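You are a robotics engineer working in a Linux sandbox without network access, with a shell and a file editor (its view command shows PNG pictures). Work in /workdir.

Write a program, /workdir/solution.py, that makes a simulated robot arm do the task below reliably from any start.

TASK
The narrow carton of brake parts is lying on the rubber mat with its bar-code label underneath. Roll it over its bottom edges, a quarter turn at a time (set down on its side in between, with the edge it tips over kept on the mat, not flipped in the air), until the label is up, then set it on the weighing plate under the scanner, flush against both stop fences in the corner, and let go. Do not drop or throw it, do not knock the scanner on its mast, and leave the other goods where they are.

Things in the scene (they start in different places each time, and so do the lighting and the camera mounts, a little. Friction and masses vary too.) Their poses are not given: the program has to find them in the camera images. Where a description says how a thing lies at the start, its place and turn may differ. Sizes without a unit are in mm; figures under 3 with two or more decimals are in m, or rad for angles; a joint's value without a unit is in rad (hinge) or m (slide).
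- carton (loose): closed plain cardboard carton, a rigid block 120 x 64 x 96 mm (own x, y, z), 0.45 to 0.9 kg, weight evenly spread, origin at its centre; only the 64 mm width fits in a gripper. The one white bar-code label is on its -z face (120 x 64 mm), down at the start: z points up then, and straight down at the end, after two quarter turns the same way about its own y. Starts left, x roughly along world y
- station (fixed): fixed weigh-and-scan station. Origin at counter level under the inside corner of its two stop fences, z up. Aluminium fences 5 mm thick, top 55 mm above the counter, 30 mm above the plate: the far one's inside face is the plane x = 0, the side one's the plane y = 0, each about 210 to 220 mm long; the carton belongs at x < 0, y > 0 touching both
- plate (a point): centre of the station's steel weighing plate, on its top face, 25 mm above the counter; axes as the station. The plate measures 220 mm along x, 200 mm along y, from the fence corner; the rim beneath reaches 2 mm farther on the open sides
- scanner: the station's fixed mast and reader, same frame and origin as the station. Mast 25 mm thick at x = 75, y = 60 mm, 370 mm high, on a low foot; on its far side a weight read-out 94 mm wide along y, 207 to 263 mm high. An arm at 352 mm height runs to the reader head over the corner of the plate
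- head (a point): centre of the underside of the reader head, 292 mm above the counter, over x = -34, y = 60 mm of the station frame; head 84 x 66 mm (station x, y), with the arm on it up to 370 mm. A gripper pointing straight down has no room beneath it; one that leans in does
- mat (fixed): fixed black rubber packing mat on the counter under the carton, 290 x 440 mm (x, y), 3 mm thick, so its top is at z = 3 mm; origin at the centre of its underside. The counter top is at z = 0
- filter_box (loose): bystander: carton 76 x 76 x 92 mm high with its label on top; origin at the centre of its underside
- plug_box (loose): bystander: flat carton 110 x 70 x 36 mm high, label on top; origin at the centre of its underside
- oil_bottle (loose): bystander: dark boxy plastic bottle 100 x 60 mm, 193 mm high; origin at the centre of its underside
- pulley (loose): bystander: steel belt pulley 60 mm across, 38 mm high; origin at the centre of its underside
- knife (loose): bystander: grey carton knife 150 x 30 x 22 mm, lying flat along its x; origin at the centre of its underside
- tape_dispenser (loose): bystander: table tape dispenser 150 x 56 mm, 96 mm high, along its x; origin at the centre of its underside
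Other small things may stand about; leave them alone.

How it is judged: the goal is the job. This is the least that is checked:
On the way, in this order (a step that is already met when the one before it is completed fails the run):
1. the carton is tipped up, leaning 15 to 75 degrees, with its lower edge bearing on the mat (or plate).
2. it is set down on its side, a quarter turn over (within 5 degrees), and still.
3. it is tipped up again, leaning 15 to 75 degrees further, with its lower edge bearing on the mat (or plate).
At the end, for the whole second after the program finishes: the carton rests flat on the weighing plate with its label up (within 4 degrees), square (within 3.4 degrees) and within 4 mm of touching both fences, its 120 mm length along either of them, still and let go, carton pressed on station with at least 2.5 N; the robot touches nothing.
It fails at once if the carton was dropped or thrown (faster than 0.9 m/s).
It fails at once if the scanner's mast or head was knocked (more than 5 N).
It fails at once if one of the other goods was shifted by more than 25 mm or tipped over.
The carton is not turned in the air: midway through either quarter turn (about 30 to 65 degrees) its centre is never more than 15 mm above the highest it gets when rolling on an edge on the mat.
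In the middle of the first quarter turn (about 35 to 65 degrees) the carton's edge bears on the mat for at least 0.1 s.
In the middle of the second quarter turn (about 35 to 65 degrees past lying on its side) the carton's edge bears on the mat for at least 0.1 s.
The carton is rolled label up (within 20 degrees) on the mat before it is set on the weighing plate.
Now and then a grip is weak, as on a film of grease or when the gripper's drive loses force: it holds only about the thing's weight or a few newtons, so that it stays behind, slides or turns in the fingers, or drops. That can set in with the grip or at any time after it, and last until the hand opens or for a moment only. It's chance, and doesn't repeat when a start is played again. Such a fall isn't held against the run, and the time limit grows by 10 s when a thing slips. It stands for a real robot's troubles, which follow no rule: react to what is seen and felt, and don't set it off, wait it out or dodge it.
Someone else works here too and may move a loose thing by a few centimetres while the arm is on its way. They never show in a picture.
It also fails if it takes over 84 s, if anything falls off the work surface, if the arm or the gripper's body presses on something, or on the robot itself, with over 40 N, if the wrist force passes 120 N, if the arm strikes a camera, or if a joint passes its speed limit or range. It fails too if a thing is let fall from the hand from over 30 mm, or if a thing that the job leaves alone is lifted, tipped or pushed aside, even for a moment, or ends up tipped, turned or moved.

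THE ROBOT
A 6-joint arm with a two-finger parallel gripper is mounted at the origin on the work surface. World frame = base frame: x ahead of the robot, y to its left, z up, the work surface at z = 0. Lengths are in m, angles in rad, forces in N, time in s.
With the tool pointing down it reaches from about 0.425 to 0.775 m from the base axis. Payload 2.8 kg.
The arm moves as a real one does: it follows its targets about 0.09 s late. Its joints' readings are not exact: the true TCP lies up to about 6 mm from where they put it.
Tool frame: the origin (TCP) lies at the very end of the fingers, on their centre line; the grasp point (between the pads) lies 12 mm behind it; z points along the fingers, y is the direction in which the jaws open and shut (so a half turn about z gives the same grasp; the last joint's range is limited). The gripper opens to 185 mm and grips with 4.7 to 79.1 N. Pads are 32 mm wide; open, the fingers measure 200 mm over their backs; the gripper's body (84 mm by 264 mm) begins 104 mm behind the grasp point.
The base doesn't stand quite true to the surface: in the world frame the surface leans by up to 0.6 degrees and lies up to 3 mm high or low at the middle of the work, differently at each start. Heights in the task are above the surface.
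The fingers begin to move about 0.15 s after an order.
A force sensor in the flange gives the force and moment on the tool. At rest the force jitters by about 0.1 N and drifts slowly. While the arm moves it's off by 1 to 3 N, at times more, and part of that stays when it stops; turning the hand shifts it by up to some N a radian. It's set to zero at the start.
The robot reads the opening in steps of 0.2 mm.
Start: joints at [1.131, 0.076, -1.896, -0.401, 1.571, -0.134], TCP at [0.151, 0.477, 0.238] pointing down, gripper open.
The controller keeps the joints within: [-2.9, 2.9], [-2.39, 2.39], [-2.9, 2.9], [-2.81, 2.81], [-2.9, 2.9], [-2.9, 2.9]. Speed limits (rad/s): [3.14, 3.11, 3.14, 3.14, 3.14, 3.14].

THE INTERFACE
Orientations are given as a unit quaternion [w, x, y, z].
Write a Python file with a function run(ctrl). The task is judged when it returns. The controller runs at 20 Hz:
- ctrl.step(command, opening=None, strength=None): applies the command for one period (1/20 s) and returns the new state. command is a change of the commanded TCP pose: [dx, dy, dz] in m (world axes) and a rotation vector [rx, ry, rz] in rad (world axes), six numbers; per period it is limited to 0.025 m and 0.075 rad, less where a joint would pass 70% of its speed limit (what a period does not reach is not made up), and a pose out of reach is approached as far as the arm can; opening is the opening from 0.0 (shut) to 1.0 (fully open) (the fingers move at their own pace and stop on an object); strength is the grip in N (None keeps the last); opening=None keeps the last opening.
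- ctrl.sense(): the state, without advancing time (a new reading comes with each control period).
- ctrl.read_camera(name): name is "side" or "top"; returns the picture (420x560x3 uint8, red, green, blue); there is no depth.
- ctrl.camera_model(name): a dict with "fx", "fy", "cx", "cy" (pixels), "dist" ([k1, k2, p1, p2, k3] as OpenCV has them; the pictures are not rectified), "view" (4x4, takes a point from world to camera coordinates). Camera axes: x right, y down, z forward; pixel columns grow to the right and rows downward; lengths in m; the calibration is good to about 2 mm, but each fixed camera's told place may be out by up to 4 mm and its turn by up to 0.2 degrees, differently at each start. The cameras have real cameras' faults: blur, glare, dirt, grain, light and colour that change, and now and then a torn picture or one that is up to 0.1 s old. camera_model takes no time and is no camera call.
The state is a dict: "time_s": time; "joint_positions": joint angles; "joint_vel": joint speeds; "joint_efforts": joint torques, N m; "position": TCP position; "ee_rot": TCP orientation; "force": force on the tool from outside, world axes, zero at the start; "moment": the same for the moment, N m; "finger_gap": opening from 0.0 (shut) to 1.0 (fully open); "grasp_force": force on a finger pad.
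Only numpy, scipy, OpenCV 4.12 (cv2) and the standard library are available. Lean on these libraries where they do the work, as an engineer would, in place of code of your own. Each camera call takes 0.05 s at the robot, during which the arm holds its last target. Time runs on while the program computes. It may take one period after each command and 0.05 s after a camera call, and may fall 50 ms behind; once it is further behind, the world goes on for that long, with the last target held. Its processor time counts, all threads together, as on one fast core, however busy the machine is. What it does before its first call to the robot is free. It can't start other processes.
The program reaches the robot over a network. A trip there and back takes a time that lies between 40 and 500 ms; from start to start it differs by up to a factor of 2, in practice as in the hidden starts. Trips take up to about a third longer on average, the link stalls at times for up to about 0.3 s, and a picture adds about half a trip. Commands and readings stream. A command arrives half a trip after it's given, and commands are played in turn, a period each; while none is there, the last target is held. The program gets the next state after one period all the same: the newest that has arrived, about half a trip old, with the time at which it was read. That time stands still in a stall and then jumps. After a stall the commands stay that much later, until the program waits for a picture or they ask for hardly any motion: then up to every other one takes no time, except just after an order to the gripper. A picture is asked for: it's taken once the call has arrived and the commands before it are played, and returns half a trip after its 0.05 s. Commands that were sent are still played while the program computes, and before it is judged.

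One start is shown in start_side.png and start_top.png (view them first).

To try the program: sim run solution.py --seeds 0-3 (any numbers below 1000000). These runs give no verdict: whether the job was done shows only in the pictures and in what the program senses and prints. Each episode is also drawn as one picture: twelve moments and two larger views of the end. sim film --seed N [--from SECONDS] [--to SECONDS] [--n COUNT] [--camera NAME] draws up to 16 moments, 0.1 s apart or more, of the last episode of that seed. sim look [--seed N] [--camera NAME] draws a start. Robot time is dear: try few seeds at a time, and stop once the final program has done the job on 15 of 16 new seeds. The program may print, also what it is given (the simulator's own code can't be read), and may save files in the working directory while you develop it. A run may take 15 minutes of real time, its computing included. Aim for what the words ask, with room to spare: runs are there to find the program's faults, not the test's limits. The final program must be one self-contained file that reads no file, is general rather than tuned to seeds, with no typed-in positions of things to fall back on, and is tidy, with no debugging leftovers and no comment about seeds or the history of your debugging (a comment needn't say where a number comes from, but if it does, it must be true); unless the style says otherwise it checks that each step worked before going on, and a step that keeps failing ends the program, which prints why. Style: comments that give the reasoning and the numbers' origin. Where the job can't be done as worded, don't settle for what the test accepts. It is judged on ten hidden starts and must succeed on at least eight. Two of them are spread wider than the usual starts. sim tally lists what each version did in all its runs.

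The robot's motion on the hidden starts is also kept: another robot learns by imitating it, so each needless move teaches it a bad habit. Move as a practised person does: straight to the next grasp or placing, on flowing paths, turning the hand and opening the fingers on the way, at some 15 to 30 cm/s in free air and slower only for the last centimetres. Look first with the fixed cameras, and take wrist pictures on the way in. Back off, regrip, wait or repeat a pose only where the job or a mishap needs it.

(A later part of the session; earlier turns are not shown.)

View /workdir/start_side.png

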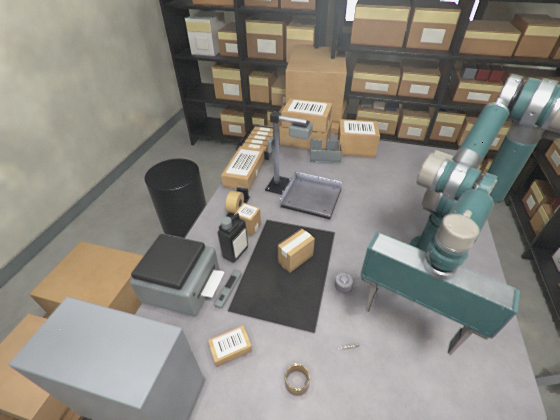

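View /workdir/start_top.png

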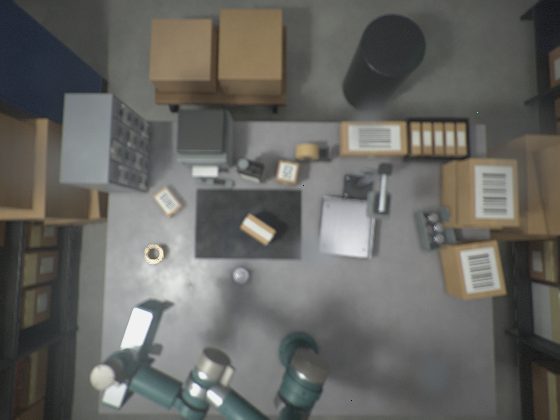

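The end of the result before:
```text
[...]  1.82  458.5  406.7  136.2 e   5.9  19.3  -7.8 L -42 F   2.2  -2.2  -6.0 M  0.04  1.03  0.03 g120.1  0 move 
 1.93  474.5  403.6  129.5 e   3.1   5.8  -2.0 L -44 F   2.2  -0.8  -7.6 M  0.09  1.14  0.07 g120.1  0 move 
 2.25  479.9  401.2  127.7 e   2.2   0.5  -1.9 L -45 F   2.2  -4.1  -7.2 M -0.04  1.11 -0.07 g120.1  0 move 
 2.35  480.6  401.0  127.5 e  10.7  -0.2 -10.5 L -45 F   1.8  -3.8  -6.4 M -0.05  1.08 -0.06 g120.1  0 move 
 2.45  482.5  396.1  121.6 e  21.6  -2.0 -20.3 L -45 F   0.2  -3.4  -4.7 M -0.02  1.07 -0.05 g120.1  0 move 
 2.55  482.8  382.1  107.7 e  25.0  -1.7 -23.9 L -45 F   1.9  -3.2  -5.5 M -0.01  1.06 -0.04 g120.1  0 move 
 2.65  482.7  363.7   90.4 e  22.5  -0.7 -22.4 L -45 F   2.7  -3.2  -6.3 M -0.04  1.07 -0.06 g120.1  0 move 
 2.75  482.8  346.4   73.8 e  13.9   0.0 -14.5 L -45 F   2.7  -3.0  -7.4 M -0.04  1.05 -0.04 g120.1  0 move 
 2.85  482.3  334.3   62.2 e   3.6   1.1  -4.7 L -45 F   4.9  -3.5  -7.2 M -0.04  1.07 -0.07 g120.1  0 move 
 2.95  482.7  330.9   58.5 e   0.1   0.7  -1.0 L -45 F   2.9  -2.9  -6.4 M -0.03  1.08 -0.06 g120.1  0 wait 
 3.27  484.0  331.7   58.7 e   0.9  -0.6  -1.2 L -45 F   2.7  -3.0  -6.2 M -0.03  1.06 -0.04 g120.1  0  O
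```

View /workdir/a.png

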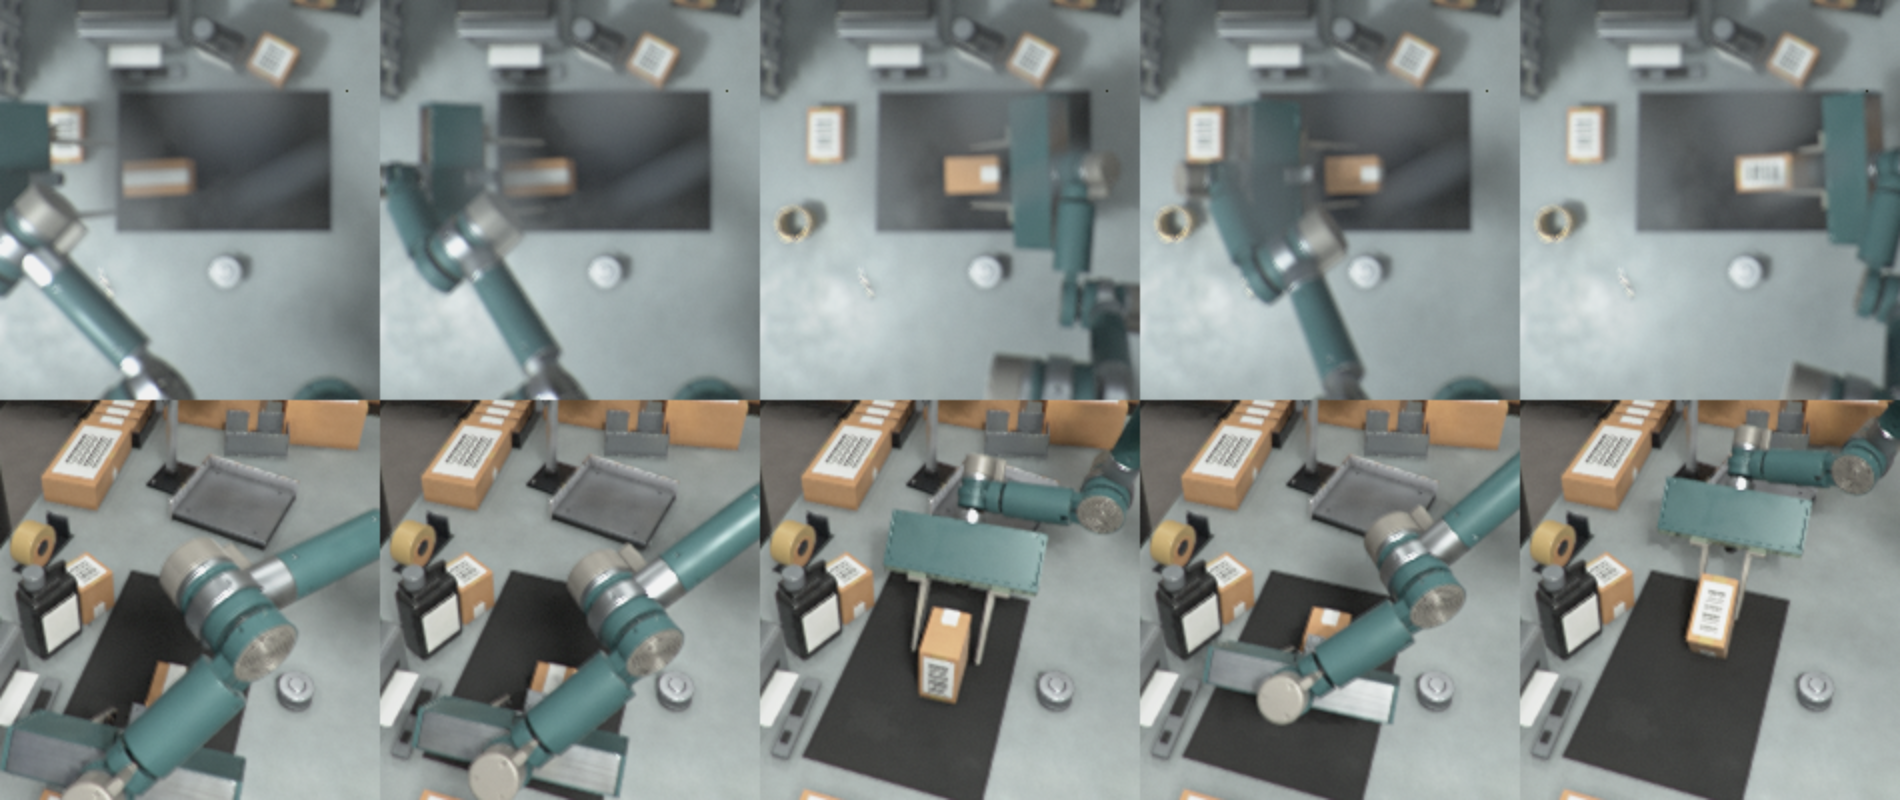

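```bash
cd /workdir; cat > kin.py <<'E'
import pickle,numpy as np,itertools
from scipy.spatial.transform import Rotation as Ro
np.set_printoptions(precision=4,suppress=True,linewidth=200)
L=pickle.load(open('data/run0.pkl','rb'))['L']
q=np.array([s['joint_positions'] for s in L]);P=np.array([s['position'] for s in L]);R=Ro.from_quat([np.roll(s['ee_rot'],-1) for s in L])
print(q.min(0),q.max(0))
ax=[s*np.eye(3)[i] for i in range(3) for s in(1,-1)];res=[]
for c in itertools.product([4],range(4),range(4),range(6),range(6),range(6)):
    r=Ro.identity()
    for k in range(6): r=r*Ro.from_rotvec(q[::20,k,None]*ax[c[k]])
    e=r.inv()*R[::20];res.append(((e*e[0].inv()).magnitude().max(),c,e[0].as_matrix().round(2).tolist()))
res.sort(key=lambda x:x[0]);print(*res[:4],sep='\n')
c=res[0][1];r=Ro.identity();A=[]
for k in range(6): r=r*Ro.from_rotvec(q[:,k,None]*ax[c[k]]);A.append(r.as_matrix())
A=np.concatenate(A,2).reshape(-1,18);x=np.linalg.lstsq(A,P.ravel(),rcond=1e-6)[0];print(x.reshape(6,3),np.abs(A@x-P.ravel()).max())
F=np.array([s['force'] for s in L]);free=np.array([s['grasp_force']<1 for s in L]);t=np.array([s['time_s'] for s in L])
D=R.as_matrix()-R[0].as_matrix();m=free&(t<3.4)
b=np.linalg.lstsq(D[m].reshape(-1,3),F[m].ravel(),rcond=.1)[0];e=(F-D@b)[free];print(b,e.mean(0),e.std(0),e[-3:])
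b=np.linalg.lstsq(D[free].reshape(-1,3),F[free].ravel())[0];e=(F-D@b)[free];print(b,e.mean(0),e.std(0),e[-3:])
E
python3 kin.py; sim film --seed 0 --from 10.5 --to 13 --n 2 --camera top; python3 -c "
import pickle,cv2,numpy as np
I=pickle.load(open('data/run0.pkl','rb'))['I']
cv2.imwrite('a.png',cv2.resize(np.hstack([I[2][1][160:280,100:220],I[8][1][160:280,140:260],I[11][1][130:250,240:360]])[...,::-1],None,fx=5,fy=5,interpolation=cv2.INTER_CUBIC))"
```

View /workdir/a.png

```text
[-0.29    0.0763 -2.2778 -1.2394  0.9401 -2.0269] [ 1.131   1.0065 -0.6044  0.5684  2.3544 -0.134 ]
(np.float64(5.23691153334427e-16), (4, 2, 3, 2, 4, 3), [[0.0, -1.0, 0.0], [0.0, 0.0, -1.0], [1.0, 0.0, 0.0]])
(np.float64(0.7395707287868865), (4, 2, 1, 2, 2, 3), [[0.41, -0.87, -0.29], [0.03, 0.33, -0.94], [0.91, 0.37, 0.16]])
(np.float64(0.7593571718167612), (4, 2, 1, 5, 5, 0), [[0.36, -0.25, 0.9], [0.93, 0.12, -0.34], [-0.03, 0.96, 0.28]])
(np.float64(0.7623880991663429), (4, 2, 2, 4, 2, 5), [[0.96, 0.0, -0.3], [-0.1, -0.93, -0.34], [-0.28, 0.36, -0.89]])
[[ 0.      0.0167  0.2636]
 [-0.      0.0167  0.3639]
 [-0.      0.0167  0.2775]
 [-0.      0.0167  0.1062]
 [ 0.     -0.1398  0.1062]
 [ 0.     -0.1398  0.    ]] 2.4702462297909733e-15
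[ 9.3794 -1.4304 -0.2723] [-0.3529  0.1539  0.0509] [0.8761 0.8271 0.6199] [[-0.2717  0.9403 -0.2077]
 [-0.6643  0.8081 -0.4215]
 [ 0.4265  1.0524 -0.0802]]
[ 9.3693 -0.6303  0.3855] [-0.3865  0.0491 -0.072 ] [0.8683 0.7211 0.6263] [[-0.2938  0.1956 -0.3978]
 [-0.6862  0.0636 -0.6109]
 [ 0.4048  0.3081 -0.269 ]]
picture: /workdir/pics/part_0_0.png
```

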